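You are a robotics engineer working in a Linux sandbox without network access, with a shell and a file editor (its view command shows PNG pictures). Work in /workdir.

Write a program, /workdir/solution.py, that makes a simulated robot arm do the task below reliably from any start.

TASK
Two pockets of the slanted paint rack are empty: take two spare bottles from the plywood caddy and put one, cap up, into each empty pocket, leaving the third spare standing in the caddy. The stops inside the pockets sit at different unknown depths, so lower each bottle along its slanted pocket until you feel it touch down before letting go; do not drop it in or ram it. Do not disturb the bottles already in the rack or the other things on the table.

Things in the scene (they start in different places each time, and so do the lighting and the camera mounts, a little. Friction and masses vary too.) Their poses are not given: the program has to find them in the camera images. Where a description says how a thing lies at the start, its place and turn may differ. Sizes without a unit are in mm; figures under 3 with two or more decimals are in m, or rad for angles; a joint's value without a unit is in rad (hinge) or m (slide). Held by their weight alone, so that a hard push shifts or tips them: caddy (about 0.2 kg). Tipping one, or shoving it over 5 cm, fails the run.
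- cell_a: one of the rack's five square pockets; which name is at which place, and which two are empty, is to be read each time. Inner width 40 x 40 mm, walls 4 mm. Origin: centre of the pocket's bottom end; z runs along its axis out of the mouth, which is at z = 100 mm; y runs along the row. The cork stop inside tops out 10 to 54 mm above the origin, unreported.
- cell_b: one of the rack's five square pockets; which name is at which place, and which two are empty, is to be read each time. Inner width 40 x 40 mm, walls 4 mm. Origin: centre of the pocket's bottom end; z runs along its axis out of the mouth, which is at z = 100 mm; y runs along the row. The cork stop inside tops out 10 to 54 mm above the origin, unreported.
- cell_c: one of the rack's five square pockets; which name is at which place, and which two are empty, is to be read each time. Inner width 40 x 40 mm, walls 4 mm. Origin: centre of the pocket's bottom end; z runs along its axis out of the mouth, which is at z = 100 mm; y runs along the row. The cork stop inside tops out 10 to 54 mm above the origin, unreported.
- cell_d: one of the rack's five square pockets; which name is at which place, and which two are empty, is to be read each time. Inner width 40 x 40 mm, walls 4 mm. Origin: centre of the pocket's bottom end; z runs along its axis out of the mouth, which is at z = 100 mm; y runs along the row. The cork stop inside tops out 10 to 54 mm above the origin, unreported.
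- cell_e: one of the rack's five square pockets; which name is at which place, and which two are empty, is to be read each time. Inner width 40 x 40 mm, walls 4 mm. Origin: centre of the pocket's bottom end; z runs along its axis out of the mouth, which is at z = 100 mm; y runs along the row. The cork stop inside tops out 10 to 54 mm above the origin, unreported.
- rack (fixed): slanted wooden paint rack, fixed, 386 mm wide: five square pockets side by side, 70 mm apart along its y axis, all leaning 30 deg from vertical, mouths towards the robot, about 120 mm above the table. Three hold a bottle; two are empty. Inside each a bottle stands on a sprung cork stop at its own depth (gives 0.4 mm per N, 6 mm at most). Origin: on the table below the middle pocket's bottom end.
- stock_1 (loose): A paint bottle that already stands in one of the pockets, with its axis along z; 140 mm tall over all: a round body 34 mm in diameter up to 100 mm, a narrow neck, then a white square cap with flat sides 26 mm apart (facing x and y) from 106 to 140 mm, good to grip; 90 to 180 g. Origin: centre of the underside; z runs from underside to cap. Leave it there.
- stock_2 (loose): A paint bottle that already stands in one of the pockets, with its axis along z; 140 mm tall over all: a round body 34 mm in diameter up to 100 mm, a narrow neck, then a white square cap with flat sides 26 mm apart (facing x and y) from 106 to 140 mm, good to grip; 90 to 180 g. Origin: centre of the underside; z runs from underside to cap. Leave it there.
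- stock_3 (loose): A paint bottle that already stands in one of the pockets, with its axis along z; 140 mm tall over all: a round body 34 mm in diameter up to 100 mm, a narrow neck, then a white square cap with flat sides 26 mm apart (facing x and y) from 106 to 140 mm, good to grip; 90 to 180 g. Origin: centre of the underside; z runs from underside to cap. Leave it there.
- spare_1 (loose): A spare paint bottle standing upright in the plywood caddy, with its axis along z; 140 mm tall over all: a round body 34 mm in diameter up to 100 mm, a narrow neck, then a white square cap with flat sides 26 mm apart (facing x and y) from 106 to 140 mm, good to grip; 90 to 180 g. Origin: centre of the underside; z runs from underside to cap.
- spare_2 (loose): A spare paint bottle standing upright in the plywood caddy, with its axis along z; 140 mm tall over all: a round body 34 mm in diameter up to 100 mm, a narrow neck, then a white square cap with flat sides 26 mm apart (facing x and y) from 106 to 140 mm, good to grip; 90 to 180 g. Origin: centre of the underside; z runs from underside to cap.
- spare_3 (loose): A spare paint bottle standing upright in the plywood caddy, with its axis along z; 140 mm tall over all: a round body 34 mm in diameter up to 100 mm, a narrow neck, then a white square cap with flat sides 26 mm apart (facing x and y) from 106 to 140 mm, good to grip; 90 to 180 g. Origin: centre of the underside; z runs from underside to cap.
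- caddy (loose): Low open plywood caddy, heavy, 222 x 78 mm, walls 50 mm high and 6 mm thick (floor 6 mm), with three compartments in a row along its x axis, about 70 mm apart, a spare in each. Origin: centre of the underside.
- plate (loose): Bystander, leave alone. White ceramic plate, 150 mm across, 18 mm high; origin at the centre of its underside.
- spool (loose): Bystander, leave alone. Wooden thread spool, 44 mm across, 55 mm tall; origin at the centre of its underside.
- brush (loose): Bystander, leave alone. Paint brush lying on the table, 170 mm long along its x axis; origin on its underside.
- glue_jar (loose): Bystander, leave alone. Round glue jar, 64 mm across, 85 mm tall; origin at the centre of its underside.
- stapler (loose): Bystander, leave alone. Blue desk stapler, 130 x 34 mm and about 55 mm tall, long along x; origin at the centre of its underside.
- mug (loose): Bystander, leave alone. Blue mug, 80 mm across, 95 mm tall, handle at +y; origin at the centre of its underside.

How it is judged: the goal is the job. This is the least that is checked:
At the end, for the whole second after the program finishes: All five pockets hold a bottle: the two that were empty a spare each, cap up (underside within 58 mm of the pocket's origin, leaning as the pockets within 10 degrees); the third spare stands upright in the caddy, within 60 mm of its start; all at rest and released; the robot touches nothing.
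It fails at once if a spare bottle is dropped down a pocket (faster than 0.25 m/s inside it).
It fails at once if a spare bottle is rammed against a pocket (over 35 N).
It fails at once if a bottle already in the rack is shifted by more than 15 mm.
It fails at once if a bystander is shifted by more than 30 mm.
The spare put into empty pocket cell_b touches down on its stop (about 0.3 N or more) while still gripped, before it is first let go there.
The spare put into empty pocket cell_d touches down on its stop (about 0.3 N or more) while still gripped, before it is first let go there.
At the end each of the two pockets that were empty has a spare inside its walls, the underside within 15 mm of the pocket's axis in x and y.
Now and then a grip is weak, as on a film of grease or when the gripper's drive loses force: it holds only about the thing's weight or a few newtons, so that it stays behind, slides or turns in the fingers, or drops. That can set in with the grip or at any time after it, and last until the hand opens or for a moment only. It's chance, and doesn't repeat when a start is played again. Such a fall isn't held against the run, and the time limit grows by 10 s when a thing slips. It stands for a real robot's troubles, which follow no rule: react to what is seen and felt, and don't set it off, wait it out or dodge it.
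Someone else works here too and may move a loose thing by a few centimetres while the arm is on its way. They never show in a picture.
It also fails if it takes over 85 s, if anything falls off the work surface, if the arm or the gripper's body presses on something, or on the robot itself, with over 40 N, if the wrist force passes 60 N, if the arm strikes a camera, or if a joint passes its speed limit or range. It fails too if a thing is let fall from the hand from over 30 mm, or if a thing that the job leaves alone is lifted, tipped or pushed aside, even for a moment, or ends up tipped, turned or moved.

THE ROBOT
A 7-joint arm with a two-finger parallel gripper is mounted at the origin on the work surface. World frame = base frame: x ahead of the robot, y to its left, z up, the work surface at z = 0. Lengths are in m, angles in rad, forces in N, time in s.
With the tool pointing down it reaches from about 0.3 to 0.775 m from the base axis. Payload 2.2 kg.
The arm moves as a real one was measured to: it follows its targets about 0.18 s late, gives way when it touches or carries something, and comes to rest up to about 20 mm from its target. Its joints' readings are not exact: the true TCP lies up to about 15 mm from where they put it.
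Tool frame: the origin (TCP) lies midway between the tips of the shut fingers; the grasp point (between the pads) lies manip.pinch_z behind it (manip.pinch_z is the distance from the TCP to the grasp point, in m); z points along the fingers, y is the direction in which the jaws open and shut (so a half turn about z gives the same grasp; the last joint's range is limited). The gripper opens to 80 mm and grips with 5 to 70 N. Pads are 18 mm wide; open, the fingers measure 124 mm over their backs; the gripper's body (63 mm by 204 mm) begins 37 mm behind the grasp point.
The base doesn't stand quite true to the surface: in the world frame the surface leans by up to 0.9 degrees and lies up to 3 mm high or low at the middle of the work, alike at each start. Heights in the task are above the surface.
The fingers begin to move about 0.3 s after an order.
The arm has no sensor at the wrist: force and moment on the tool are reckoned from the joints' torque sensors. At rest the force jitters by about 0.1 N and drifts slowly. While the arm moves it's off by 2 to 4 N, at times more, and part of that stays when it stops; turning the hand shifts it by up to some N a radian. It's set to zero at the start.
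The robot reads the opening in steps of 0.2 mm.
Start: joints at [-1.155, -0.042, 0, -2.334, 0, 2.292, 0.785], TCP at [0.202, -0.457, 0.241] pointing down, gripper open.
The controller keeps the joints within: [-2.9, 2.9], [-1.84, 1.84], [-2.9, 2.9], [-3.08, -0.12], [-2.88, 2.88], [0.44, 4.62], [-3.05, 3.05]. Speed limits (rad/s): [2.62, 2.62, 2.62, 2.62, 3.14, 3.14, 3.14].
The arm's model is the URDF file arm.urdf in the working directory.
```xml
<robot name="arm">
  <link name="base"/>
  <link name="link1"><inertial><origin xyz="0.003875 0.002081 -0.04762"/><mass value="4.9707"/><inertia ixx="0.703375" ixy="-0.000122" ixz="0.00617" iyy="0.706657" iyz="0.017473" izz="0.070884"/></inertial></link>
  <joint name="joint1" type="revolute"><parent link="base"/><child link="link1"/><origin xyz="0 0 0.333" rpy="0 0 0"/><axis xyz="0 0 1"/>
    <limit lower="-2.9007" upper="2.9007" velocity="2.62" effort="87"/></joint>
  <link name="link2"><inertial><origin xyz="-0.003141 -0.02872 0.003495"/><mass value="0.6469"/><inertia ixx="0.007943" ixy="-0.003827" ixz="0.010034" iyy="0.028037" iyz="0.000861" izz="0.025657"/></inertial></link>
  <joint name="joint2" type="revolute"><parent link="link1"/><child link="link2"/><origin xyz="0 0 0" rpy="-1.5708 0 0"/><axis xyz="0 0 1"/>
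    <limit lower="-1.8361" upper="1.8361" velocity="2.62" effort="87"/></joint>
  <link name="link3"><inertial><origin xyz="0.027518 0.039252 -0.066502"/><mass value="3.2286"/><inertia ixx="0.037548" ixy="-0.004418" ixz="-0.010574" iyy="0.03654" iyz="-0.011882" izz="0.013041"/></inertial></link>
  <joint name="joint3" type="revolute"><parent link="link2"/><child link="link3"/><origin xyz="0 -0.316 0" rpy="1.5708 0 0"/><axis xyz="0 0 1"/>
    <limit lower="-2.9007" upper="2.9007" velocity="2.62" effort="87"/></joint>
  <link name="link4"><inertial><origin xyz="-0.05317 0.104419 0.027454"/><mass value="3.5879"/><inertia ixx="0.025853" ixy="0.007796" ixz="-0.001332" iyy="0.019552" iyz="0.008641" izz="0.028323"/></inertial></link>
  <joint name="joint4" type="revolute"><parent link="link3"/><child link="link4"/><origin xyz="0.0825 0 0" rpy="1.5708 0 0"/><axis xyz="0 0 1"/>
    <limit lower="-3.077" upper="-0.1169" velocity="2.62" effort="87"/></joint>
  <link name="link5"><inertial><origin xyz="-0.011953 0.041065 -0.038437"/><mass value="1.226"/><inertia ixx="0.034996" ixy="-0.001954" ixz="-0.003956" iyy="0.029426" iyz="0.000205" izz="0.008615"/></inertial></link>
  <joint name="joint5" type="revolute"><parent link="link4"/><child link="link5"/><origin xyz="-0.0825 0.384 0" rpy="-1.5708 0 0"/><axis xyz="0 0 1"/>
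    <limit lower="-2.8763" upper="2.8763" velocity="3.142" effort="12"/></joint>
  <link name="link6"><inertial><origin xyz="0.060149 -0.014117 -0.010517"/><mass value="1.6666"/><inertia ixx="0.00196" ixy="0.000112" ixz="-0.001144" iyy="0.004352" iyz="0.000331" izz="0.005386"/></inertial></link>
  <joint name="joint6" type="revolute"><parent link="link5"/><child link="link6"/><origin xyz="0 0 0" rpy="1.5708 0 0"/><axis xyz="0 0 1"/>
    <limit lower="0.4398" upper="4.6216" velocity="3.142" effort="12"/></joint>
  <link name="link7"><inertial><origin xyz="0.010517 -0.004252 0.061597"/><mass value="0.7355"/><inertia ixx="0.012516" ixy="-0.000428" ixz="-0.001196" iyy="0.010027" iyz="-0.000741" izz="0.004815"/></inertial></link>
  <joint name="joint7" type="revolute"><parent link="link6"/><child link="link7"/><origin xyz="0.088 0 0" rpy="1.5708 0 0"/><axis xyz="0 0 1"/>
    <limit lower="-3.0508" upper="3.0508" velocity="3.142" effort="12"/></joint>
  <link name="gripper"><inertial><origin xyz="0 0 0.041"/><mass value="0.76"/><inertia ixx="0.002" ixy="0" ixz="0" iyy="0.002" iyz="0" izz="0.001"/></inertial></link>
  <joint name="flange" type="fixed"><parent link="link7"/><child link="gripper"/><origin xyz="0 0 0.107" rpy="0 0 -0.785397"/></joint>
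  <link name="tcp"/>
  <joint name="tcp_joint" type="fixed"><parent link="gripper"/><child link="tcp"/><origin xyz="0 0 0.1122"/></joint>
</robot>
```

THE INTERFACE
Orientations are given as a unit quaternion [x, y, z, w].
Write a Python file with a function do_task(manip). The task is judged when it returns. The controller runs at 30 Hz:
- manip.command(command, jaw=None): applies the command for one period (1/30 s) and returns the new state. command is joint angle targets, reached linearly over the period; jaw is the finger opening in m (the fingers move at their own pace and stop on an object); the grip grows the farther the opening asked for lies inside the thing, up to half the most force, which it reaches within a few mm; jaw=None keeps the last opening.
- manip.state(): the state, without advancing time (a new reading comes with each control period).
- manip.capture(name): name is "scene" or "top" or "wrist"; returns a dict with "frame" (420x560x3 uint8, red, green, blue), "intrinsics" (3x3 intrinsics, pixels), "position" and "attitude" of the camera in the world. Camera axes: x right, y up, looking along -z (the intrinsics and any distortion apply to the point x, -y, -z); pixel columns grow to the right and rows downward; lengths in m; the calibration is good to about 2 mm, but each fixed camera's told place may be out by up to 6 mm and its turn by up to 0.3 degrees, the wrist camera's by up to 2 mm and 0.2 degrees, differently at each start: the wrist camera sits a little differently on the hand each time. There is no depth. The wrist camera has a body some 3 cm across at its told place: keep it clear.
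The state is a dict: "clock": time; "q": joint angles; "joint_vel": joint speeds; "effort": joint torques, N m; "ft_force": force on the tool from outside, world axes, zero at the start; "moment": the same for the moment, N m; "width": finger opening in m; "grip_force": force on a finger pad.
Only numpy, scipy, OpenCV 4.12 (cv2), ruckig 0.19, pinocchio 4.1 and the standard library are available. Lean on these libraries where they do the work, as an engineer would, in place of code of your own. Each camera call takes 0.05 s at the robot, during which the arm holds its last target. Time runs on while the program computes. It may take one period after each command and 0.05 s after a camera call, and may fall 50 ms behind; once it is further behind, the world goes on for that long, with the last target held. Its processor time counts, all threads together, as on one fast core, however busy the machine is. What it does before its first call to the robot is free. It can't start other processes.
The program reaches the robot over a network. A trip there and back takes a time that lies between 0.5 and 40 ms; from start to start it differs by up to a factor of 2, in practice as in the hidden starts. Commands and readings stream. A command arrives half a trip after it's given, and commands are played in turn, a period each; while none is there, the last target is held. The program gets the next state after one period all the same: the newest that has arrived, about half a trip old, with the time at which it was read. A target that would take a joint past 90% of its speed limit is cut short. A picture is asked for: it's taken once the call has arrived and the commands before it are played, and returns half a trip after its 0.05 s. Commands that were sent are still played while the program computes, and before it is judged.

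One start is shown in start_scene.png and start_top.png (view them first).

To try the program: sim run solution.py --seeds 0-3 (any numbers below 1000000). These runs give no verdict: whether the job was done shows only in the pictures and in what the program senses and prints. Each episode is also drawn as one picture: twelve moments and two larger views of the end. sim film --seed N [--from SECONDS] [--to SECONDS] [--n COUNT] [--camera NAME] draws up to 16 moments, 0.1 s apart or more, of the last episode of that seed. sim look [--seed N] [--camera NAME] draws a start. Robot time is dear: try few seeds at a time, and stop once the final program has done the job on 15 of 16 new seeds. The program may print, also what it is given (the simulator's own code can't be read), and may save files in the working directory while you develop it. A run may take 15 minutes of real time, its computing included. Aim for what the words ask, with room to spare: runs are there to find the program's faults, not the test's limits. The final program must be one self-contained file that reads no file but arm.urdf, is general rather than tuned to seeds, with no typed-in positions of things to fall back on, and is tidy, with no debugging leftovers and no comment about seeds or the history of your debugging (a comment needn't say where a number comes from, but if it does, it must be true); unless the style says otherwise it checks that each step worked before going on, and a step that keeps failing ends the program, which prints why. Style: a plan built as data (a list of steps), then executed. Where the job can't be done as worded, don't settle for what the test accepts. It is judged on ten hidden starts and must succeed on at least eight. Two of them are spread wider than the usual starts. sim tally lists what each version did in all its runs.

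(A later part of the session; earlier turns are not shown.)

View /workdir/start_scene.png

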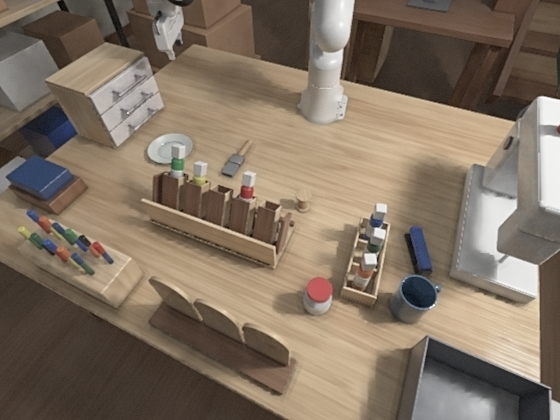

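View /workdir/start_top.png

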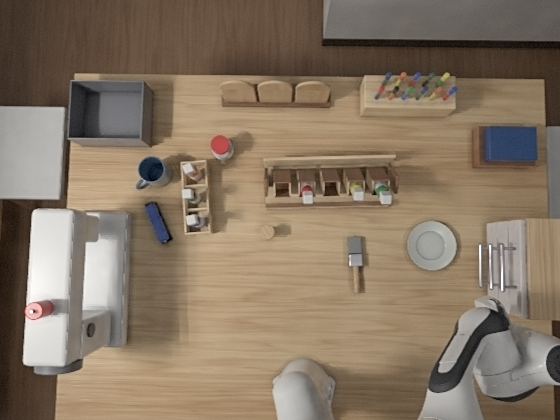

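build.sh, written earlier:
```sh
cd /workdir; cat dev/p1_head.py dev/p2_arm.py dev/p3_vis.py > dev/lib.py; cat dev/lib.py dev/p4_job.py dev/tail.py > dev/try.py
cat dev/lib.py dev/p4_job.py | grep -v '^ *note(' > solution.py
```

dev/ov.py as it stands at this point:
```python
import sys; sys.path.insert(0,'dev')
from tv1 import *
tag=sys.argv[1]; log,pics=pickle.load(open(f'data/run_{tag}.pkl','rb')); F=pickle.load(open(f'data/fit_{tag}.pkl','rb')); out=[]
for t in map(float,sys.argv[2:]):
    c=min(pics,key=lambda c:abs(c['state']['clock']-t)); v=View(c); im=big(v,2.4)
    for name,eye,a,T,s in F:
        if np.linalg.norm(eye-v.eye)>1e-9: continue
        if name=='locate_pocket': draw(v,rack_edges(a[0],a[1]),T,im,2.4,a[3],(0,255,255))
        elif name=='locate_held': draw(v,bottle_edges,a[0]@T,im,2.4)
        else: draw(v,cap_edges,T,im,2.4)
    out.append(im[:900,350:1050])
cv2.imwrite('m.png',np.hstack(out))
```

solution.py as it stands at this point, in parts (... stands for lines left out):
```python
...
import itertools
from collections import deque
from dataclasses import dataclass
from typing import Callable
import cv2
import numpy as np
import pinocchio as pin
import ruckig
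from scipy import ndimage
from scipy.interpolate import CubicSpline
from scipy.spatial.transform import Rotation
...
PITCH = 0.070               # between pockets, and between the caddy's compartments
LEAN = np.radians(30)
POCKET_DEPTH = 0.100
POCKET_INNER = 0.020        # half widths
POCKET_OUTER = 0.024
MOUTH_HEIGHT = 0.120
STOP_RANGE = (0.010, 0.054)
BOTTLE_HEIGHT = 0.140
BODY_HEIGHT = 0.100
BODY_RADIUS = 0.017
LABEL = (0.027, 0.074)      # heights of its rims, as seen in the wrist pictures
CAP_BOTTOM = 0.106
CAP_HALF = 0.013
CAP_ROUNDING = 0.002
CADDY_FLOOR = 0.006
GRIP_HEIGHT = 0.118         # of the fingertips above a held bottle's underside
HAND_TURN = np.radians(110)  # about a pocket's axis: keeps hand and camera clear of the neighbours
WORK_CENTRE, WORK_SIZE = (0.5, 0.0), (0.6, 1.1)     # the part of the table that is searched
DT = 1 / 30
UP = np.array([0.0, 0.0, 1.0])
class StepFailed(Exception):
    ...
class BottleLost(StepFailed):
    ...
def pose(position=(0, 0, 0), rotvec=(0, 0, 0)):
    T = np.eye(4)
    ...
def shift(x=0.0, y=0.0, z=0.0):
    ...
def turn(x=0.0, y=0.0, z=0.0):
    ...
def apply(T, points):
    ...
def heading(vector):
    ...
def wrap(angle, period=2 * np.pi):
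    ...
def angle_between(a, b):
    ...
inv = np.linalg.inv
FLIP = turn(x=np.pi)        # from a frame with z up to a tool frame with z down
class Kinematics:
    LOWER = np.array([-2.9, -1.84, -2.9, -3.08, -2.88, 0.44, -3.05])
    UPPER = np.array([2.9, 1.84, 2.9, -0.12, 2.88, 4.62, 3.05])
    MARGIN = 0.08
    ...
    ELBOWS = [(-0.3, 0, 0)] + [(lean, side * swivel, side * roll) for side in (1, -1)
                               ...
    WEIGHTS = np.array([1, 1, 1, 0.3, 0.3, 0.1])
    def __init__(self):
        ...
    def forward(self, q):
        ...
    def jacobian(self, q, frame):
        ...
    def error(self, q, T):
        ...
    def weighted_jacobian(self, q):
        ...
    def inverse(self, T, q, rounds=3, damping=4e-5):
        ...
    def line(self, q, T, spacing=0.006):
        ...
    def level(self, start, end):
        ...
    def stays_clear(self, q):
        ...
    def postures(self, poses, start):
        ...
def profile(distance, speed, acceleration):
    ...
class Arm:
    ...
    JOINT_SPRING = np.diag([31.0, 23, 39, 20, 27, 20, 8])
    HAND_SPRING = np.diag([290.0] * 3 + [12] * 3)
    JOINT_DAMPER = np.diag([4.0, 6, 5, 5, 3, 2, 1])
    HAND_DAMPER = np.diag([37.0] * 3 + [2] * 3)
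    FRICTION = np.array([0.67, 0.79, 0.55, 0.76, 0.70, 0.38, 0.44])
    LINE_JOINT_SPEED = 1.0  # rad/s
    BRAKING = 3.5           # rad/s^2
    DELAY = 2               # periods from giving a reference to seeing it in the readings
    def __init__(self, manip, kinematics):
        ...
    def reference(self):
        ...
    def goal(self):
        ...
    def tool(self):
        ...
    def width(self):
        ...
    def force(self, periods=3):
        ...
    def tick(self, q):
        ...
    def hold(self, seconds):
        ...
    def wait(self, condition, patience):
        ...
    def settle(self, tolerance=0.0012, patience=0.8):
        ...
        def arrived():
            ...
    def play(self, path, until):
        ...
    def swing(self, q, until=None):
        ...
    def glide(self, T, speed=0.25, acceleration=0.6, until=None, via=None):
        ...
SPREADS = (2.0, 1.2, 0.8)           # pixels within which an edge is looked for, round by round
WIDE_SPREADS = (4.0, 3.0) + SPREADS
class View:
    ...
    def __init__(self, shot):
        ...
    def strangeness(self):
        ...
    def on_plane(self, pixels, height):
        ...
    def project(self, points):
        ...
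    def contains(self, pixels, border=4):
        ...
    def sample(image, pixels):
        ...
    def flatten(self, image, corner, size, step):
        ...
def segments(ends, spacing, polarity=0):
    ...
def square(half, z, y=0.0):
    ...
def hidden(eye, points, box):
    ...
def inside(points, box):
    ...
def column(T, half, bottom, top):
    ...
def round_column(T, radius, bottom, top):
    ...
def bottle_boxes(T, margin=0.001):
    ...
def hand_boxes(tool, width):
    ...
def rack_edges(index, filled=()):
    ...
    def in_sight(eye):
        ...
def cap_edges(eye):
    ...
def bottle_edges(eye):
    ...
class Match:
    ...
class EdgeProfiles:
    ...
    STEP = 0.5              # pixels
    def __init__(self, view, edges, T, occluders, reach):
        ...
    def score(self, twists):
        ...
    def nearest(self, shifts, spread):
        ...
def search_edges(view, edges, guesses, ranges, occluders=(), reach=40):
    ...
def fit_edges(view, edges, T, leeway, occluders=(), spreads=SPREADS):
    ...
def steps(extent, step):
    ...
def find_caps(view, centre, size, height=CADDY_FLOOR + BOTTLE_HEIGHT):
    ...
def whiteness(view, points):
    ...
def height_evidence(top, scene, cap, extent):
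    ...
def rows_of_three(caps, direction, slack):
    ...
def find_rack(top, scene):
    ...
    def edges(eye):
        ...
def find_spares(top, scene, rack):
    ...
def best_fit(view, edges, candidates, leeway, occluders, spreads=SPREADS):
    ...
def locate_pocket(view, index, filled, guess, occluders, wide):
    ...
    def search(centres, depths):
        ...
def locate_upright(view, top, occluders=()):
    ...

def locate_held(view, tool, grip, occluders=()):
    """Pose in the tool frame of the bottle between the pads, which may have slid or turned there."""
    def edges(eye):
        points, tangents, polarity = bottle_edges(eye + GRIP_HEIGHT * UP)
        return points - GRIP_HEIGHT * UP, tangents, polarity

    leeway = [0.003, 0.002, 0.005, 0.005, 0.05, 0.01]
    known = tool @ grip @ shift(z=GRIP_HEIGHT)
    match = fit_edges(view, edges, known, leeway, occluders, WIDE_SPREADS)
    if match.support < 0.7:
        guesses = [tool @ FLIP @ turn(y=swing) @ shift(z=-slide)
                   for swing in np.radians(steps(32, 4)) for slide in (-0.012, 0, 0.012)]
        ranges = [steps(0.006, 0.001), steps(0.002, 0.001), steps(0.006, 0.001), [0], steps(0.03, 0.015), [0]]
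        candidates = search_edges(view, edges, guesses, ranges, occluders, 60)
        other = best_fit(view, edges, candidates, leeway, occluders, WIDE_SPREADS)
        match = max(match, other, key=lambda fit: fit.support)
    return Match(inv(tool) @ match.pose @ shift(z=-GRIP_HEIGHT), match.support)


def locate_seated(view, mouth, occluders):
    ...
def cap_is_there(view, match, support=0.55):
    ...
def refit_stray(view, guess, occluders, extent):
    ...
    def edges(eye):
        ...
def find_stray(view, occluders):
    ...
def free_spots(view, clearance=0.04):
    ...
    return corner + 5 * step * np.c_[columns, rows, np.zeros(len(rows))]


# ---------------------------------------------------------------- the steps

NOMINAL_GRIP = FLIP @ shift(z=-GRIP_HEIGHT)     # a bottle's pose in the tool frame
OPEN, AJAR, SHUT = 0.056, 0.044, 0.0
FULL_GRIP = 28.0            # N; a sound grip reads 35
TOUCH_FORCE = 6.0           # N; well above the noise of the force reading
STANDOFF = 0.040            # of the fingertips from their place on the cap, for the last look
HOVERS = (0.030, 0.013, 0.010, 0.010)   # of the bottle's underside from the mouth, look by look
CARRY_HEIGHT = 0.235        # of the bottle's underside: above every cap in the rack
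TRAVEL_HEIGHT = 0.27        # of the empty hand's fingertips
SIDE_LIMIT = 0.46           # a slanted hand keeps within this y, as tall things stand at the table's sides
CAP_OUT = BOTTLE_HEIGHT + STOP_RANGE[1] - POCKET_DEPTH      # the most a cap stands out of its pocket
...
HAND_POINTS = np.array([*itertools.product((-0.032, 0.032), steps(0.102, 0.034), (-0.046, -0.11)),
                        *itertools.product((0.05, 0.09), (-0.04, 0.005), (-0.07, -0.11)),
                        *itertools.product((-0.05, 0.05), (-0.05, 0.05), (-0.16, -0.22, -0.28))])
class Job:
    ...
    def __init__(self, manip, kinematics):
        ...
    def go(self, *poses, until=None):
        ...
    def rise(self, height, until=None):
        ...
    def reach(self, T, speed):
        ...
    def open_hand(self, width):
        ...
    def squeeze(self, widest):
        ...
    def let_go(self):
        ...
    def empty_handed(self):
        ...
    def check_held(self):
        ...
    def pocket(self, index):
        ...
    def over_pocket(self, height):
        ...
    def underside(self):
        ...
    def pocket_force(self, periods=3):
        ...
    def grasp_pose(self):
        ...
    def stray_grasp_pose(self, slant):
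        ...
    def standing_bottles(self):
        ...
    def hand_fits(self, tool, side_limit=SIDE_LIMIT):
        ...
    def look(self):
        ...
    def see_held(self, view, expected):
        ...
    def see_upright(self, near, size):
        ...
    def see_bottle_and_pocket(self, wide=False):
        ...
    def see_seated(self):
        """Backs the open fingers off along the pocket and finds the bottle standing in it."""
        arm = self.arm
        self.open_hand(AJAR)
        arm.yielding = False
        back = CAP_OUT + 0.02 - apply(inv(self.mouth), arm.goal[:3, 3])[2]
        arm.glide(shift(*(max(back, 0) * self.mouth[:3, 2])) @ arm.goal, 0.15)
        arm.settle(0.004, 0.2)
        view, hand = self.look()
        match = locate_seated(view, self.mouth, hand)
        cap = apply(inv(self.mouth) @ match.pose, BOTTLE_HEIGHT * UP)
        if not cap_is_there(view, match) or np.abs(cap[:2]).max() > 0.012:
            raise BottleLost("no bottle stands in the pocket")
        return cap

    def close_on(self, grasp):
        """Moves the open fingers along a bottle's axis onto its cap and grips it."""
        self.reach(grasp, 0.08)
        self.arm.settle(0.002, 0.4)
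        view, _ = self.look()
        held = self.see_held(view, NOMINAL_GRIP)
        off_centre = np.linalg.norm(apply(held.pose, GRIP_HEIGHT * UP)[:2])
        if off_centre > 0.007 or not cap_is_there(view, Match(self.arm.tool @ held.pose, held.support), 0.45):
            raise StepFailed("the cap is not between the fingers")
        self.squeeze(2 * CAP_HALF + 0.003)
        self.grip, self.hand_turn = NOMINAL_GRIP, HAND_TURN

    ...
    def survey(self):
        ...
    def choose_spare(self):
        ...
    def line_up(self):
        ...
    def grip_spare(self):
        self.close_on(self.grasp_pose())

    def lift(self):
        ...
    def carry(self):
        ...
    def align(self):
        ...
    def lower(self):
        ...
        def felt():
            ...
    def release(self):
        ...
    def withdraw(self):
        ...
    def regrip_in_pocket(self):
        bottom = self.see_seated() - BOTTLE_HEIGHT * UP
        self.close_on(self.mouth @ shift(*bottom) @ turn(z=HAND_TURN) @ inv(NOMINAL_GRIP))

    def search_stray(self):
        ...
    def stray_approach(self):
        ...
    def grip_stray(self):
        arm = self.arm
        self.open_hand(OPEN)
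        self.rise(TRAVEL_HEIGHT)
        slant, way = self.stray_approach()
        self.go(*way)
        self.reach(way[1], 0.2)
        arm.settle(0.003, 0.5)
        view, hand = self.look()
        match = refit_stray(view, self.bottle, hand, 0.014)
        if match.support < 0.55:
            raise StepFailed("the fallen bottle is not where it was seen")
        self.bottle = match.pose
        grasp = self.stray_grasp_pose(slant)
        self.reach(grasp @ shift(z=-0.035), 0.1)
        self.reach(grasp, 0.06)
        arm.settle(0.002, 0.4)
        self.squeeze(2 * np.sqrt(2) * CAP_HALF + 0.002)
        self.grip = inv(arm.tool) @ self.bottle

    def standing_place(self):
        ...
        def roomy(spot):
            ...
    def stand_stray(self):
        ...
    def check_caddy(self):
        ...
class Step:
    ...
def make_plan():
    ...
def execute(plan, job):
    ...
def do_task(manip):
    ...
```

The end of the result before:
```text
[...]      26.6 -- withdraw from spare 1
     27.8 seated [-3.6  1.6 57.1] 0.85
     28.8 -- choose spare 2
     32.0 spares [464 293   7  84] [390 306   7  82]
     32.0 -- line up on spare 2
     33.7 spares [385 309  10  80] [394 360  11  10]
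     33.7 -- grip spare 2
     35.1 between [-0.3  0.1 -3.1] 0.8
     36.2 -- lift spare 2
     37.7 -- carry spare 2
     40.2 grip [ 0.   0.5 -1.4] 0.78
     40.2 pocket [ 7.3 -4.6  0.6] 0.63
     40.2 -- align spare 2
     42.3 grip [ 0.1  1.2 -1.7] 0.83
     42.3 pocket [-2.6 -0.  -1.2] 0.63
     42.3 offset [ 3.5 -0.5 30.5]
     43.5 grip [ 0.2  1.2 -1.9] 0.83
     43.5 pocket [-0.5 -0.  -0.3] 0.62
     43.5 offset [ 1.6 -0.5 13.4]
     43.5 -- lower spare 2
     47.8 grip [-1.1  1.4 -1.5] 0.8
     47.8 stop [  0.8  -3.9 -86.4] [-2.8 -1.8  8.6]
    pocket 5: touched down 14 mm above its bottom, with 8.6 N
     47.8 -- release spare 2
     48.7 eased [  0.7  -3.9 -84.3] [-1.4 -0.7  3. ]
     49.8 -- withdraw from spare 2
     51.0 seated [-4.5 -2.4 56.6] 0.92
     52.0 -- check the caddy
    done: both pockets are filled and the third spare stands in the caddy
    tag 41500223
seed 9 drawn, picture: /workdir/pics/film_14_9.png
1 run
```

```bash
cd /workdir; sed -i 's/out.append(im\[:900,350:1050\])/out.append(im[200:,560:1040])/' dev/ov.py; python3 dev/ov.py 41500223 5.0 15.8 20.1 22.0 24.2
```

View /workdir/m.png

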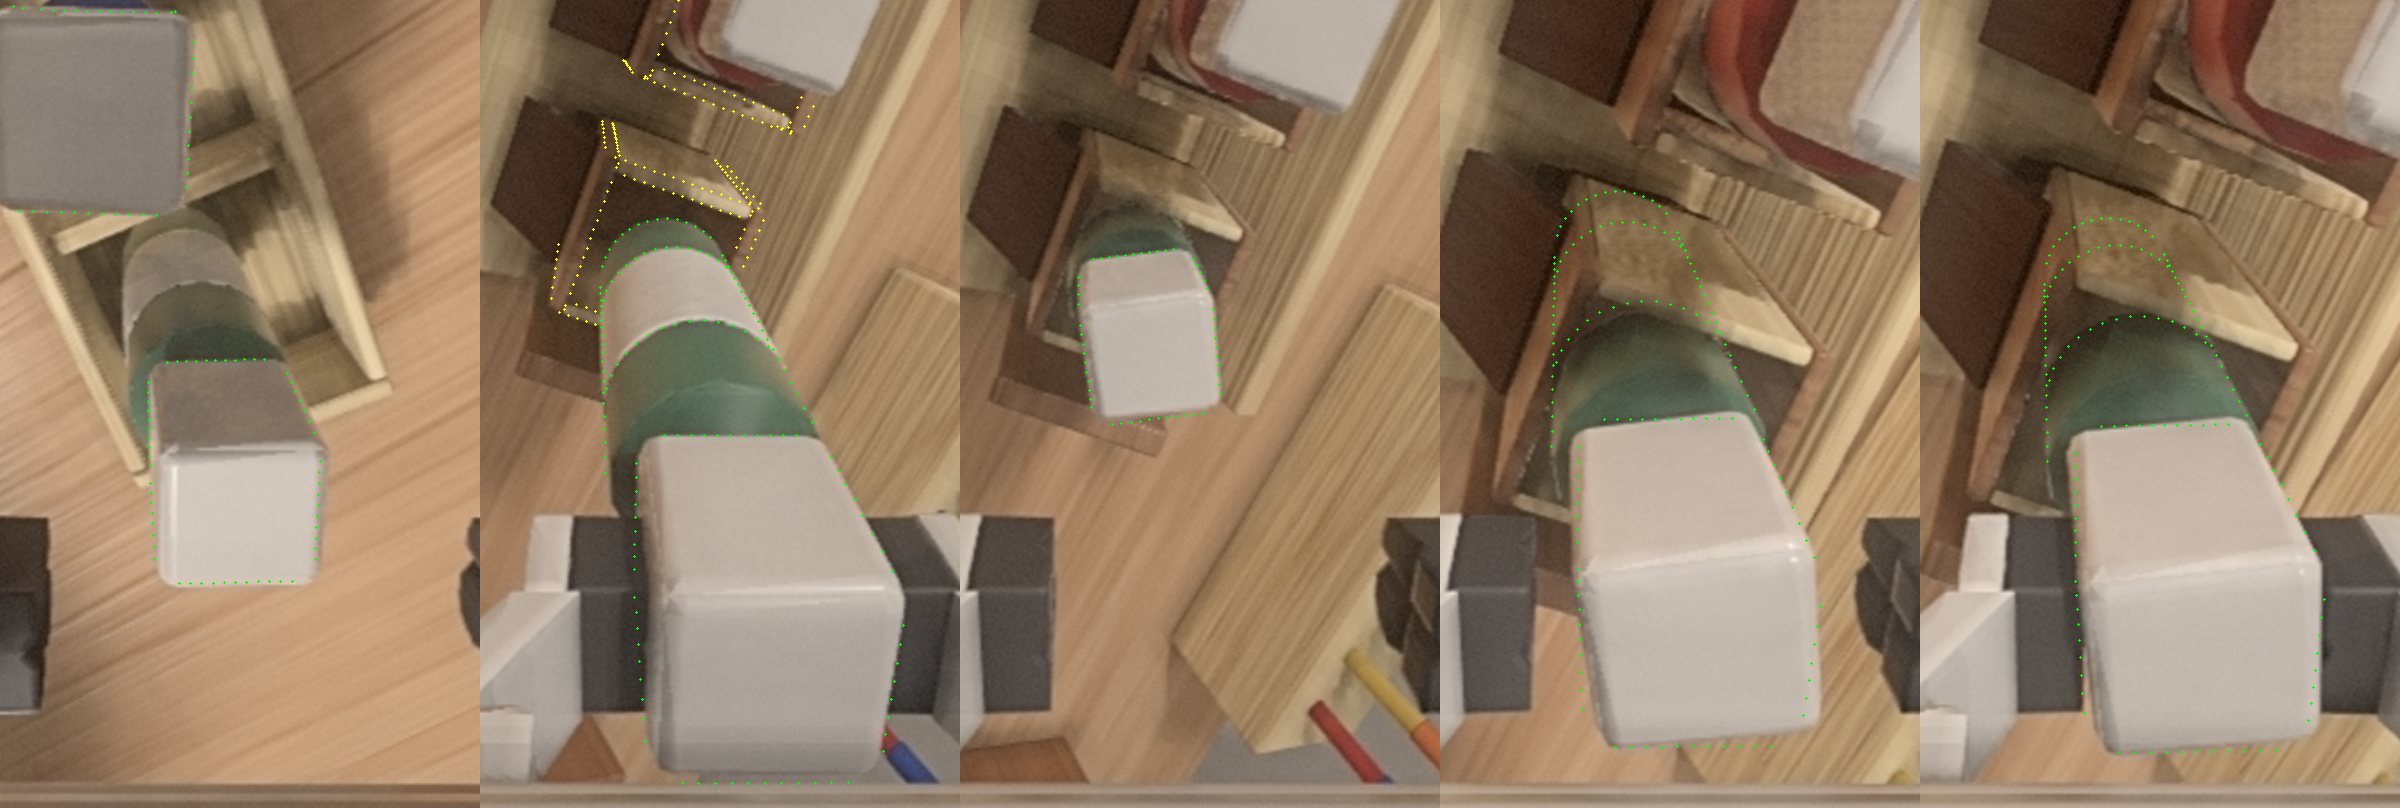

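```bash
cd /workdir; python3 - <<'E'
s=open('dev/p4_job.py').read()
s=s.replace("""        return cap

""","""        return inv(self.mouth) @ match.pose

""").replace('''"""Backs the open fingers off along the pocket and finds the bottle standing in it."""''','''"""Backs the open fingers off along the pocket; returns the pose of the bottle in it, from the mouth."""''')
s=s.replace("""        bottom = self.see_seated() - BOTTLE_HEIGHT * UP
        self.close_on(self.mouth @ shift(*bottom) @ turn(z=HAND_TURN) @ inv(NOMINAL_GRIP))
""","""        seated = self.see_seated()
        twist = np.clip(wrap(heading(seated[:3, 0]) - HAND_TURN, np.pi / 2), -0.25, 0.15)
        bottle = self.mouth @ shift(*seated[:3, 3]) @ turn(z=HAND_TURN + twist)
        self.close_on(bottle @ inv(NOMINAL_GRIP), ACROSS_CORNERS)
        self.hand_turn = HAND_TURN + twist
""")
s=s.replace("def close_on(self, grasp):","def close_on(self, grasp, widest):").replace("self.squeeze(2 * CAP_HALF + 0.003)","self.squeeze(widest)").replace("self.close_on(self.grasp_pose())","self.close_on(self.grasp_pose(), ACROSS_FLATS)").replace("self.squeeze(2 * np.sqrt(2) * CAP_HALF + 0.002)","self.squeeze(ACROSS_CORNERS)")
s=s.replace("FULL_GRIP = ","ACROSS_FLATS, ACROSS_CORNERS = 0.029, 0.039     # the widest the fingers may stop on a cap\nFULL_GRIP = ",1)
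open('dev/p4_job.py','w').write(s)
s=open('dev/p3_vis.py').read()
s=s.replace("0.005, 0.005, 0.05, 0.01]","0.005, 0.005, 0.05, 0.03]")
open('dev/p3_vis.py','w').write(s)
E
sh dev/build.sh; python3 -c "import solution"; awk 'length>120{print FILENAME":"FNR": "length}' solution.py; wc -l solution.py; sed -n 1,520p solution.py
```

```text
solution.py:725: 121
solution.py:751: 122
1243 solution.py
"""Move two spare paint bottles from the caddy into the empty pockets of the slanted rack.

The job is a list of steps (see make_plan) run by execute().  The fixed cameras find the rack
and the caddy roughly; the wrist camera then measures each cap, each pocket and the bottle in
the fingers, all relative to the hand, so that errors in the joint readings drop out.
"""
import itertools
from collections import deque
from dataclasses import dataclass
from typing import Callable

import cv2
import numpy as np
import pinocchio as pin
import ruckig
from scipy import ndimage
from scipy.interpolate import CubicSpline
from scipy.spatial.transform import Rotation

cv2.setNumThreads(1)

# Things (m, rad).
PITCH = 0.070               # between pockets, and between the caddy's compartments
LEAN = np.radians(30)
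POCKET_DEPTH = 0.100
POCKET_INNER = 0.020        # half widths
POCKET_OUTER = 0.024
MOUTH_HEIGHT = 0.120
STOP_RANGE = (0.010, 0.054)
BOTTLE_HEIGHT = 0.140
BODY_HEIGHT = 0.100
BODY_RADIUS = 0.017
LABEL = (0.027, 0.074)      # heights of its rims, as seen in the wrist pictures
CAP_BOTTOM = 0.106
CAP_HALF = 0.013
CAP_ROUNDING = 0.002
CADDY_FLOOR = 0.006

GRIP_HEIGHT = 0.118         # of the fingertips above a held bottle's underside
HAND_TURN = np.radians(110)  # about a pocket's axis: keeps hand and camera clear of the neighbours
WORK_CENTRE, WORK_SIZE = (0.5, 0.0), (0.6, 1.1)     # the part of the table that is searched

DT = 1 / 30
UP = np.array([0.0, 0.0, 1.0])


class StepFailed(Exception):
    """A step did not do what it should; the plan says where to go on from."""


class BottleLost(StepFailed):
    """The bottle has slipped out of the fingers."""


# ---------------------------------------------------------------- geometry

def pose(position=(0, 0, 0), rotvec=(0, 0, 0)):
    T = np.eye(4)
    T[:3, :3] = pin.exp3(np.asarray(rotvec, float))
    T[:3, 3] = position
    return T


def shift(x=0.0, y=0.0, z=0.0):
    return pose((x, y, z))


def turn(x=0.0, y=0.0, z=0.0):
    return pose(rotvec=(x, y, z))


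def apply(T, points):
    return np.asarray(points) @ T[:3, :3].T + T[:3, 3]


def heading(vector):
    return np.arctan2(vector[1], vector[0])


def wrap(angle, period=2 * np.pi):
    return (angle + period / 2) % period - period / 2


def angle_between(a, b):
    return np.arctan2(np.linalg.norm(np.cross(a, b)), a @ b)


inv = np.linalg.inv
FLIP = turn(x=np.pi)        # from a frame with z up to a tool frame with z down


# ---------------------------------------------------------------- the arm

class Kinematics:
    LOWER = np.array([-2.9, -1.84, -2.9, -3.08, -2.88, 0.44, -3.05])
    UPPER = np.array([2.9, 1.84, 2.9, -0.12, 2.88, 4.62, 3.05])
    MARGIN = 0.08
    # Joints 2, 3 and 5 to start a search from: elbow up, then ever farther out to either side.
    ELBOWS = [(-0.3, 0, 0)] + [(lean, side * swivel, side * roll) for side in (1, -1)
                               for lean, swivel, roll in ((-0.5, 0.6, 0.9), (-1.0, 1.0, 1.3), (-1.4, 1.2, 1.6))]
    WEIGHTS = np.array([1, 1, 1, 0.3, 0.3, 0.1])

    def __init__(self):
        self.model = pin.buildModelFromUrdf("arm.urdf")
        self.data = self.model.createData()
        self.tcp = self.model.getFrameId("tcp")
        self.flange = self.model.getFrameId("gripper")

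    def forward(self, q):
        pin.framesForwardKinematics(self.model, self.data, q)
        return self.data.oMf[self.tcp].homogeneous

    def jacobian(self, q, frame):
        return pin.computeFrameJacobian(self.model, self.data, q, frame, pin.LOCAL_WORLD_ALIGNED)

    def error(self, q, T):
        """Offset and turn from the tool at q to T, along the tool's axes."""
        offset = inv(self.forward(q)) @ T
        return np.r_[offset[:3, 3], pin.log3(offset[:3, :3])]

    def weighted_jacobian(self, q):
        return self.WEIGHTS[:, None] * pin.computeFrameJacobian(self.model, self.data, q, self.tcp, pin.LOCAL)

    def inverse(self, T, q, rounds=3, damping=4e-5):
        """Joints near q that put the tool at T, kept away from the ends of their ranges."""
        for _ in range(rounds):
            J = self.weighted_jacobian(q)
            excess = np.clip(q, self.LOWER + self.MARGIN, self.UPPER - self.MARGIN) - q
            barrier = 50 * excess ** 2
            step = np.linalg.solve(J.T @ J + np.diag(damping + barrier),
                                   J.T @ (self.WEIGHTS * self.error(q, T)) + 0.5 * barrier * excess)
            largest = np.abs(step).max()
            q = q + step * min(1.0, 0.25 / (largest + 1e-9))
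            if largest < 1e-5:
                break
        return q

    def line(self, q, T, spacing=0.006):
        """Joints along the tool's straight way from q to T, and the way's length."""
        start = self.forward(q)
        travel = T[:3, 3] - start[:3, 3]
        twist = pin.log3(start[:3, :3].T @ T[:3, :3])
        length = max(np.linalg.norm(travel), 0.2 * np.linalg.norm(twist), 1e-4)
        path = [q]
        for s in np.linspace(0, 1, int(length / spacing) + 2)[1:]:
            path.append(self.inverse(shift(*(s * travel)) @ start @ pose(rotvec=s * twist), path[-1]))
        return np.array(path), length

    def level(self, start, end):
        """The straight way in joint space, bent so that the tool's height changes evenly."""
        path = np.linspace(start, end, 7)
        heights = np.linspace(self.forward(start)[2, 3], self.forward(end)[2, 3], len(path))
        for q, height in zip(path[1:-1], heights[1:-1]):
            T = self.forward(q)
            T[2, 3] = height
            q[:] = self.inverse(T, q, 12, damping=5e-3)
        return path

    def stays_clear(self, q):
        """Whether the elbow is well above the table and the wrist well away from the base."""
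        pin.forwardKinematics(self.model, self.data, q)
        elbow, wrist = self.data.oMi[4].translation, self.data.oMi[6].translation
        return elbow[2] > 0.25 and wrist[2] > 0.17 and (wrist[2] > 0.3 or np.linalg.norm(wrist[:2]) > 0.22)

    def postures(self, poses, start):
        """Joints for poses[0] from which the tool can go on through the others, each with a cost."""
        bearing = heading(poses[0][:3, 3])
        seeds = [start]
        for lean, swivel, roll in self.ELBOWS:
            spin = bearing - heading(poses[0][:3, 0]) + np.pi / 4 - 0.6 * roll
            seeds.append(np.array([bearing - 0.8 * swivel, lean, swivel, -2.5, roll, 2.2, wrap(spin)]))
        options = []
        for seed in seeds:
            path = self.inverse(poses[0], seed, 30)[None]
            misses = [self.error(path[-1], poses[0])]
            for T in poses[1:]:
                path = np.vstack([path, self.line(path[-1], T, 0.015)[0][1:]])
                misses.append(self.error(path[-1], T))
            room = np.minimum(path - self.LOWER, self.UPPER - path).min()
            reached = np.all(np.abs(misses) < [0.001] * 3 + [0.005, 0.005, 0.12])
            if reached and room > 0.03 and self.stays_clear(path[-1]):
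                freedom = min(np.linalg.svd(self.weighted_jacobian(q)[:5], compute_uv=False)[-1] for q in path)
                cost = (0.3 * np.linalg.norm(path[0] - start) + 0.2 * np.abs(path[:, 2]).max() + 0.05 / freedom
                        + 6 * np.sum(np.diff(path, axis=0) ** 2) + 3 * max(0, 0.2 - room))
                options.append((path[0], cost))
        return sorted(options, key=lambda option: option[1])


def profile(distance, speed, acceleration):
    """Fractions of a jerk-limited move from rest to rest, one per control period."""
    if distance < 1e-5:
        return [1.0]
    request, trajectory = ruckig.InputParameter(1), ruckig.Trajectory(1)
    request.target_position = [distance]
    request.max_velocity = [speed]
    request.max_acceleration = [acceleration]
    request.max_jerk = [5 * acceleration]
    ruckig.Ruckig(1).calculate(request, trajectory)
    periods = int(np.ceil(trajectory.duration / DT))
    times = np.linspace(0, trajectory.duration, periods + 1)[1:]
    return [trajectory.at_time(t)[0][0] / distance for t in times]


class Arm:
    """Makes the soft, sticky arm follow a joint reference closely."""

    # Spring, damper and friction model, fitted to the arm's logged tracking.
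    JOINT_SPRING = np.diag([31.0, 23, 39, 20, 27, 20, 8])
    HAND_SPRING = np.diag([290.0] * 3 + [12] * 3)
    JOINT_DAMPER = np.diag([4.0, 6, 5, 5, 3, 2, 1])
    HAND_DAMPER = np.diag([37.0] * 3 + [2] * 3)
    FRICTION = np.array([0.67, 0.79, 0.55, 0.76, 0.70, 0.38, 0.44])
    LINE_JOINT_SPEED = 1.0  # rad/s
    BRAKING = 3.5           # rad/s^2
    DELAY = 2               # periods from giving a reference to seeing it in the readings

    def __init__(self, manip, kinematics):
        self.manip, self.kin = manip, kinematics
        self.state = manip.state()
        self.references = deque([np.array(self.state["q"])] * 6, maxlen=6)
        self.forces = deque([np.array(self.state["ft_force"])], maxlen=30)
        self.trim = np.zeros(7)     # integral of the tracking error
        self.yielding = False       # in contact the arm is left soft
        self.jaw = None

    @property
    def reference(self):
        return self.references[-1]

    @property
    def goal(self):
        return self.kin.forward(self.reference)

    @property
    def tool(self):
        return self.kin.forward(np.array(self.state["q"]))

    @property
    def width(self):
        return self.state["width"]

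    def force(self, periods=3):
        return np.mean(list(self.forces)[-periods:], axis=0)

    def tick(self, q):
        refs, kin = self.references, self.kin
        refs.append(q)
        speed = (refs[-1] - refs[-2]) / DT
        acceleration = (refs[-1] - refs[-2] - refs[-3] + refs[-4]) / (2 * DT ** 2)
        error = refs[-1 - self.DELAY] - self.state["q"]
        if self.yielding:
            error = np.zeros(7)
        self.trim = np.clip(self.trim + 2.0 * DT * np.clip(error, -0.01, 0.01), -0.08, 0.08)
        J = kin.jacobian(q, kin.flange)
        gravity = pin.computeGeneralizedGravity(kin.model, kin.data, q).copy()
        torque = (pin.rnea(kin.model, kin.data, q, speed, acceleration) - gravity
                  + (self.JOINT_DAMPER + J.T @ self.HAND_DAMPER @ J) @ speed
                  + 0.8 * self.FRICTION * np.tanh((speed + 5 * error) / 0.012))
        lead = np.linalg.solve(self.JOINT_SPRING + J.T @ self.HAND_SPRING @ J, torque)
        target = np.clip(q + lead + self.trim + 0.5 * error, kin.LOWER + 0.01, kin.UPPER - 0.01)
        self.state = self.manip.command(target, self.jaw)
        self.forces.append(np.array(self.state["ft_force"]))

    def hold(self, seconds):
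        for _ in range(round(seconds / DT)):
            self.tick(self.reference)

    def wait(self, condition, patience):
        for _ in range(round(patience / DT)):
            if condition():
                return True
            self.tick(self.reference)
        return condition()

    def settle(self, tolerance=0.0012, patience=0.8):
        """Waits until the tool stands still, at its goal if that can be had in time."""
        def arrived():
            miss = np.linalg.norm(self.kin.WEIGHTS * self.kin.error(self.state["q"], self.goal))
            return miss < tolerance and np.abs(self.state["joint_vel"]).max() < 0.025

        self.hold(0.1)
        self.wait(arrived, patience)

    def play(self, path, until):
        """Follows the joint path; if until() comes true on the way, brakes and returns True."""
        for q in path:
            self.tick(q)
            if until and until():
                step = self.references[-1] - self.references[-2]
                periods = int(np.abs(step).max() / DT ** 2 / self.BRAKING)
                for share in np.linspace(1, 0, periods + 2)[1:-1]:
                    self.tick(self.reference + share * step)
                return True
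        return False

    def swing(self, q, until=None):
        """Moves to the joints q by a way on which the tool's height changes evenly."""
        path = self.kin.level(self.reference, q)
        turns = np.abs(np.diff(path, axis=0) * [1.2, 1.4, 1.2, 1.2, 1, 1, 0.8]).max(axis=1)
        marks = np.r_[0, np.cumsum(0.5 * (turns + turns.mean()) + 1e-6)]
        return self.play(CubicSpline(marks / marks[-1], path)(profile(marks[-1], 1.3, 2.0)), until)

    def glide(self, T, speed=0.25, acceleration=0.6, until=None, via=None):
        """Moves the tool along a straight line, or along two that meet at via."""
        path, lengths = [self.reference], []
        for target in (T,) if via is None else (via, T):
            leg, length = self.kin.line(path[-1], target)
            path += list(leg[1:])
            lengths += [length / (len(leg) - 1)] * (len(leg) - 1)
        # Stretches where the joints would have to turn fast count as longer.
        turns = np.abs(np.diff(path, axis=0)).max(axis=1)
        marks = np.r_[0, np.cumsum(np.maximum(lengths, turns * speed / self.LINE_JOINT_SPEED))]
        return self.play(CubicSpline(marks / marks[-1], path)(profile(marks[-1], speed, acceleration)), until)


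# ---------------------------------------------------------------- seeing

SPREADS = (2.0, 1.2, 0.8)           # pixels within which an edge is looked for, round by round
WIDE_SPREADS = (4.0, 3.0) + SPREADS


class View:
    """One picture and the camera pose it was taken from (x right, y down, z ahead)."""

    def __init__(self, shot):
        self.rgb = np.asarray(shot["frame"], np.float32)
        self.K = np.asarray(shot["intrinsics"], float)
        self.camera = pose(shot["position"], Rotation.from_quat(shot["attitude"]).as_rotvec()) @ FLIP
        self.eye = self.camera[:3, 3]
        red, green, blue = cv2.split(self.rgb)
        self.tone = cv2.merge([(red + green + blue) / 3, 1.5 * (red - green), 1.5 * (green - blue)])
        darkest, lightest = self.rgb.min(axis=2), self.rgb.max(axis=2)
        self.grey = np.clip((0.27 - (lightest - darkest) / (lightest + 10)) / 0.12, 0, 1)
        self.white = self.grey * darkest / np.median(lightest)

    def strangeness(self):
        """How far each pixel's hue lies from the table's, which fills most of the picture."""
        hue = cv2.blur(self.tone[..., 1:] / (self.tone[..., :1] + 20), (3, 3))
        return np.linalg.norm(hue - np.median(hue[::4, ::4], axis=(0, 1)), axis=2)

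    def on_plane(self, pixels, height):
        rays = np.c_[pixels, np.ones(len(pixels))] @ inv(self.K).T @ self.camera[:3, :3].T
        return self.eye + rays * (height - self.eye[2]) / rays[:, 2:]

    def project(self, points):
        rays = apply(inv(self.camera), points) @ self.K.T
        return rays[..., :2] / np.maximum(rays[..., 2:], 1e-3)

    def contains(self, pixels, border=4):
        return np.all((pixels > border) & (pixels < np.array(self.rgb.shape[1::-1]) - border), axis=-1)

    @staticmethod
    def sample(image, pixels):
        pixels = np.asarray(pixels, np.float32)
        return cv2.remap(image, pixels[..., 0], pixels[..., 1], cv2.INTER_LINEAR)

    def flatten(self, image, corner, size, step):
        """The image as it would lie on a level plane; columns run along x, rows along y."""
        plane = np.array([[step, 0, corner[0]], [0, step, corner[1]], [0, 0, corner[2]], [0, 0, 1]])
        homography = self.K @ inv(self.camera)[:3] @ plane
        return cv2.warpPerspective(image, homography, tuple(round(s / step) for s in size),
                                   flags=cv2.INTER_LINEAR | cv2.WARP_INVERSE_MAP)


def segments(ends, spacing, polarity=0):
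    """Points, unit tangents and polarity along straight edges, leaving out the corners."""
    points, tangents = [], []
    for a, b in np.asarray(ends, float):
        length = np.linalg.norm(b - a)
        count = max(2, round(length / spacing))
        points.append(np.linspace(a, b, count + 2)[1:-1])
        tangents.append(np.tile((b - a) / length, (count, 1)))
    points = np.vstack(points)
    return points, np.vstack(tangents), np.full(len(points), polarity)


def square(half, z, y=0.0):
    corners = [(half, y + half, z), (-half, y + half, z), (-half, y - half, z), (half, y - half, z)]
    return list(zip(corners, corners[1:] + corners[:1]))


def hidden(eye, points, box):
    """Which points the box (pose, lowest corner, highest corner) hides from the eye."""
    T, low, high = box
    origin = apply(inv(T), eye)
    rays = apply(inv(T), points) - origin + 1e-12
    a, b = (np.array(low) - origin) / rays, (np.array(high) - origin) / rays
    enter, leave = np.minimum(a, b).max(axis=1), np.maximum(a, b).min(axis=1)
    return (enter < leave) & (enter < 1) & (leave > 0)


def inside(points, box):
    T, low, high = box
    points = apply(inv(T), points)
    return np.all((points > low) & (points < high), axis=1)


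def column(T, half, bottom, top):
    return T, (-half, -half, bottom), (half, half, top)


def round_column(T, radius, bottom, top):
    """Four boxes that together make an octagonal prism around a cylinder."""
    low, high = (-radius, -0.42 * radius, bottom), (radius, 0.42 * radius, top)
    return [(T @ turn(z=k * np.pi / 4), low, high) for k in range(4)]


def bottle_boxes(T, margin=0.001):
    return [*round_column(T, BODY_RADIUS + margin, -margin, BODY_HEIGHT),
            column(T, CAP_HALF + margin, BODY_HEIGHT, BOTTLE_HEIGHT + margin)]


def hand_boxes(tool, width):
    inner = width / 2 - 0.001
    return [(tool, (-0.011, inner, -0.06), (0.011, inner + 0.026, 0.002)),
            (tool, (-0.011, -inner - 0.026, -0.06), (0.011, -inner, 0.002)),
            (tool, (-0.033, -0.102, -0.10), (0.033, 0.102, -0.044))]


# An edge model maps the eye's place to the edge points in sight, their tangents and their polarity:
# 1 where the side left of the tangent is the lighter one, -1 for the right, 0 for either.

def rack_edges(index, filled=()):
    """Edges of all pockets, in the frame of one pocket's mouth (z out of it, y along the row).

    The walls across the row are pale and stand between the brown upper and lower walls.
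    """
    parts, solids = [], []
    for y in (np.arange(5) - index) * PITCH:
        outer = square(POCKET_OUTER, 0, y)
        parts += [segments(square(POCKET_INNER, 0, y), 0.003, -1),
                  segments(outer[0::2], 0.003, 1),
                  segments(outer[1::2], 0.003),
                  segments([(top, (top[0], top[1], -0.08)) for top, _ in outer], 0.012)]
        for side, end in itertools.product((1, -1), repeat=2):
            seam = np.array([side * POCKET_INNER, y + end * POCKET_OUTER, 0])
            parts += [segments([(seam, seam - 0.08 * UP)], 0.006, side * end),
                      segments([(seam - (0, end * (POCKET_OUTER - POCKET_INNER), 0), seam)], 0.002, side * end)]
        solids.append(column(shift(y=y), POCKET_OUTER - 0.0005, -POCKET_DEPTH, -0.0005))
    for slot in filled:
        solids.append(column(shift(y=(slot - index) * PITCH), CAP_HALF, 0, 0.07))
    points, tangents, polarity = map(np.concatenate, zip(*parts))
    brown_rim = (np.abs(points[:, 0]) > POCKET_OUTER - 1e-6) & (points[:, 2] == 0)

    def in_sight(eye):
        keep = ~np.any([hidden(eye, points, solid) for solid in solids], axis=0)
        # A brown rim hardly shows against its own wall's outer face.
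        keep &= ~(brown_rim & (eye[0] * np.sign(points[:, 0]) > POCKET_OUTER))
        return points[keep], tangents[keep], polarity[keep]
    return in_sight


def cap_edges(eye):
    """Outline of a cap, a box with rounded edges, in the frame of its bottle."""
    low = np.array([-CAP_HALF, -CAP_HALF, CAP_BOTTOM]) + CAP_ROUNDING
    high = np.array([CAP_HALF, CAP_HALF, BOTTLE_HEIGHT]) - CAP_ROUNDING
    corners = np.array(list(itertools.product(*zip(low, high))))
    parts = []
    for a, b in itertools.combinations(corners, 2):
        normal = np.cross(a - eye, b - eye)
        normal *= np.sign(normal @ (a - corners.mean(axis=0))) / np.linalg.norm(normal)
        if np.count_nonzero(a - b) == 1 and np.all((corners - a) @ normal < 1e-9):
            seen_length = np.sin(angle_between(b - a, a - eye))
            parts.append(segments([(a + CAP_ROUNDING * normal, b + CAP_ROUNDING * normal)], 0.002 / seen_length))
    return tuple(map(np.concatenate, zip(*parts)))


def bottle_edges(eye):
    """Outline of a bottle and the rims of its label, in its frame."""
    facing = heading(eye)
    graze = np.arccos(min(BODY_RADIUS / np.hypot(eye[0], eye[1]), 1.0))
    parts = []
    for angle in (facing - graze, facing + graze):
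        side = BODY_RADIUS * np.array([np.cos(angle), np.sin(angle), 0])
        parts.append(segments([(side, side + BODY_HEIGHT * UP)], 0.005))
    angles = facing + np.linspace(-0.8, 0.8, 15) * graze
    outward = np.c_[np.cos(angles), np.sin(angles), np.zeros(15)]
    for z in (0, *LABEL):
        parts.append((BODY_RADIUS * outward + z * UP, np.cross(UP, outward), np.zeros(15)))
    points, tangents, polarity = map(np.concatenate, zip(*parts))
    keep = ~hidden(eye, points, column(np.eye(4), CAP_HALF, CAP_BOTTOM, BOTTLE_HEIGHT))
    body = points[keep], tangents[keep], polarity[keep]
    return tuple(map(np.concatenate, zip(body, cap_edges(eye))))


@dataclass
class Match:
    pose: np.ndarray
    support: float          # how well the picture bears out the model's edges, 0 to 1


class EdgeProfiles:
    """Edge strength across each projected model edge, and how a small twist moves the edge."""

    STEP = 0.5              # pixels

    def __init__(self, view, edges, T, occluders, reach):
        points, tangents, polarity = edges(apply(inv(T), view.eye))
        world = apply(T, points)
        pixels = view.project(world)
        along = view.project(apply(T, points + 1e-3 * tangents)) - pixels
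        length = np.linalg.norm(along, axis=1)
        keep = view.contains(pixels) & (length > 0.15 * length.max())
        for box in occluders:
            keep &= ~hidden(view.eye, world, box)
        self.in_view = min(1.0, keep.sum() / 25)     # a few points prove little
        keep[0] |= not keep.any()
        points, pixels, along = points[keep], pixels[keep], along[keep] / (length[keep, None] + 1e-12)
        across = along[:, ::-1] * [1, -1]
        self.jacobian = np.stack(
            [((view.project(apply(T @ pose(d[:3], d[3:]), points)) - pixels) * across).sum(axis=1)
             for d in 1e-5 * np.eye(6)], axis=1) / 1e-5
        self.offsets = np.arange(-reach, reach + self.STEP, self.STEP)
        lines = pixels[:, None] + self.offsets[:, None] * across[:, None]
        tones = np.mean([view.sample(view.tone, lines + k * along[:, None]) for k in (-1.5, 0, 1.5)], axis=0)
        light = ndimage.gaussian_filter1d(tones[..., :1], 8.0, axis=1) + 20
        slopes = ndimage.gaussian_filter1d(tones, 1.0, axis=1, order=1) / self.STEP / light
        self.slope = np.linalg.norm(slopes, axis=2) * (slopes[..., 0] * polarity[keep, None] >= 0)
        self.strength = self.slope ** 2 / (self.slope ** 2 + 0.1 ** 2)
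```

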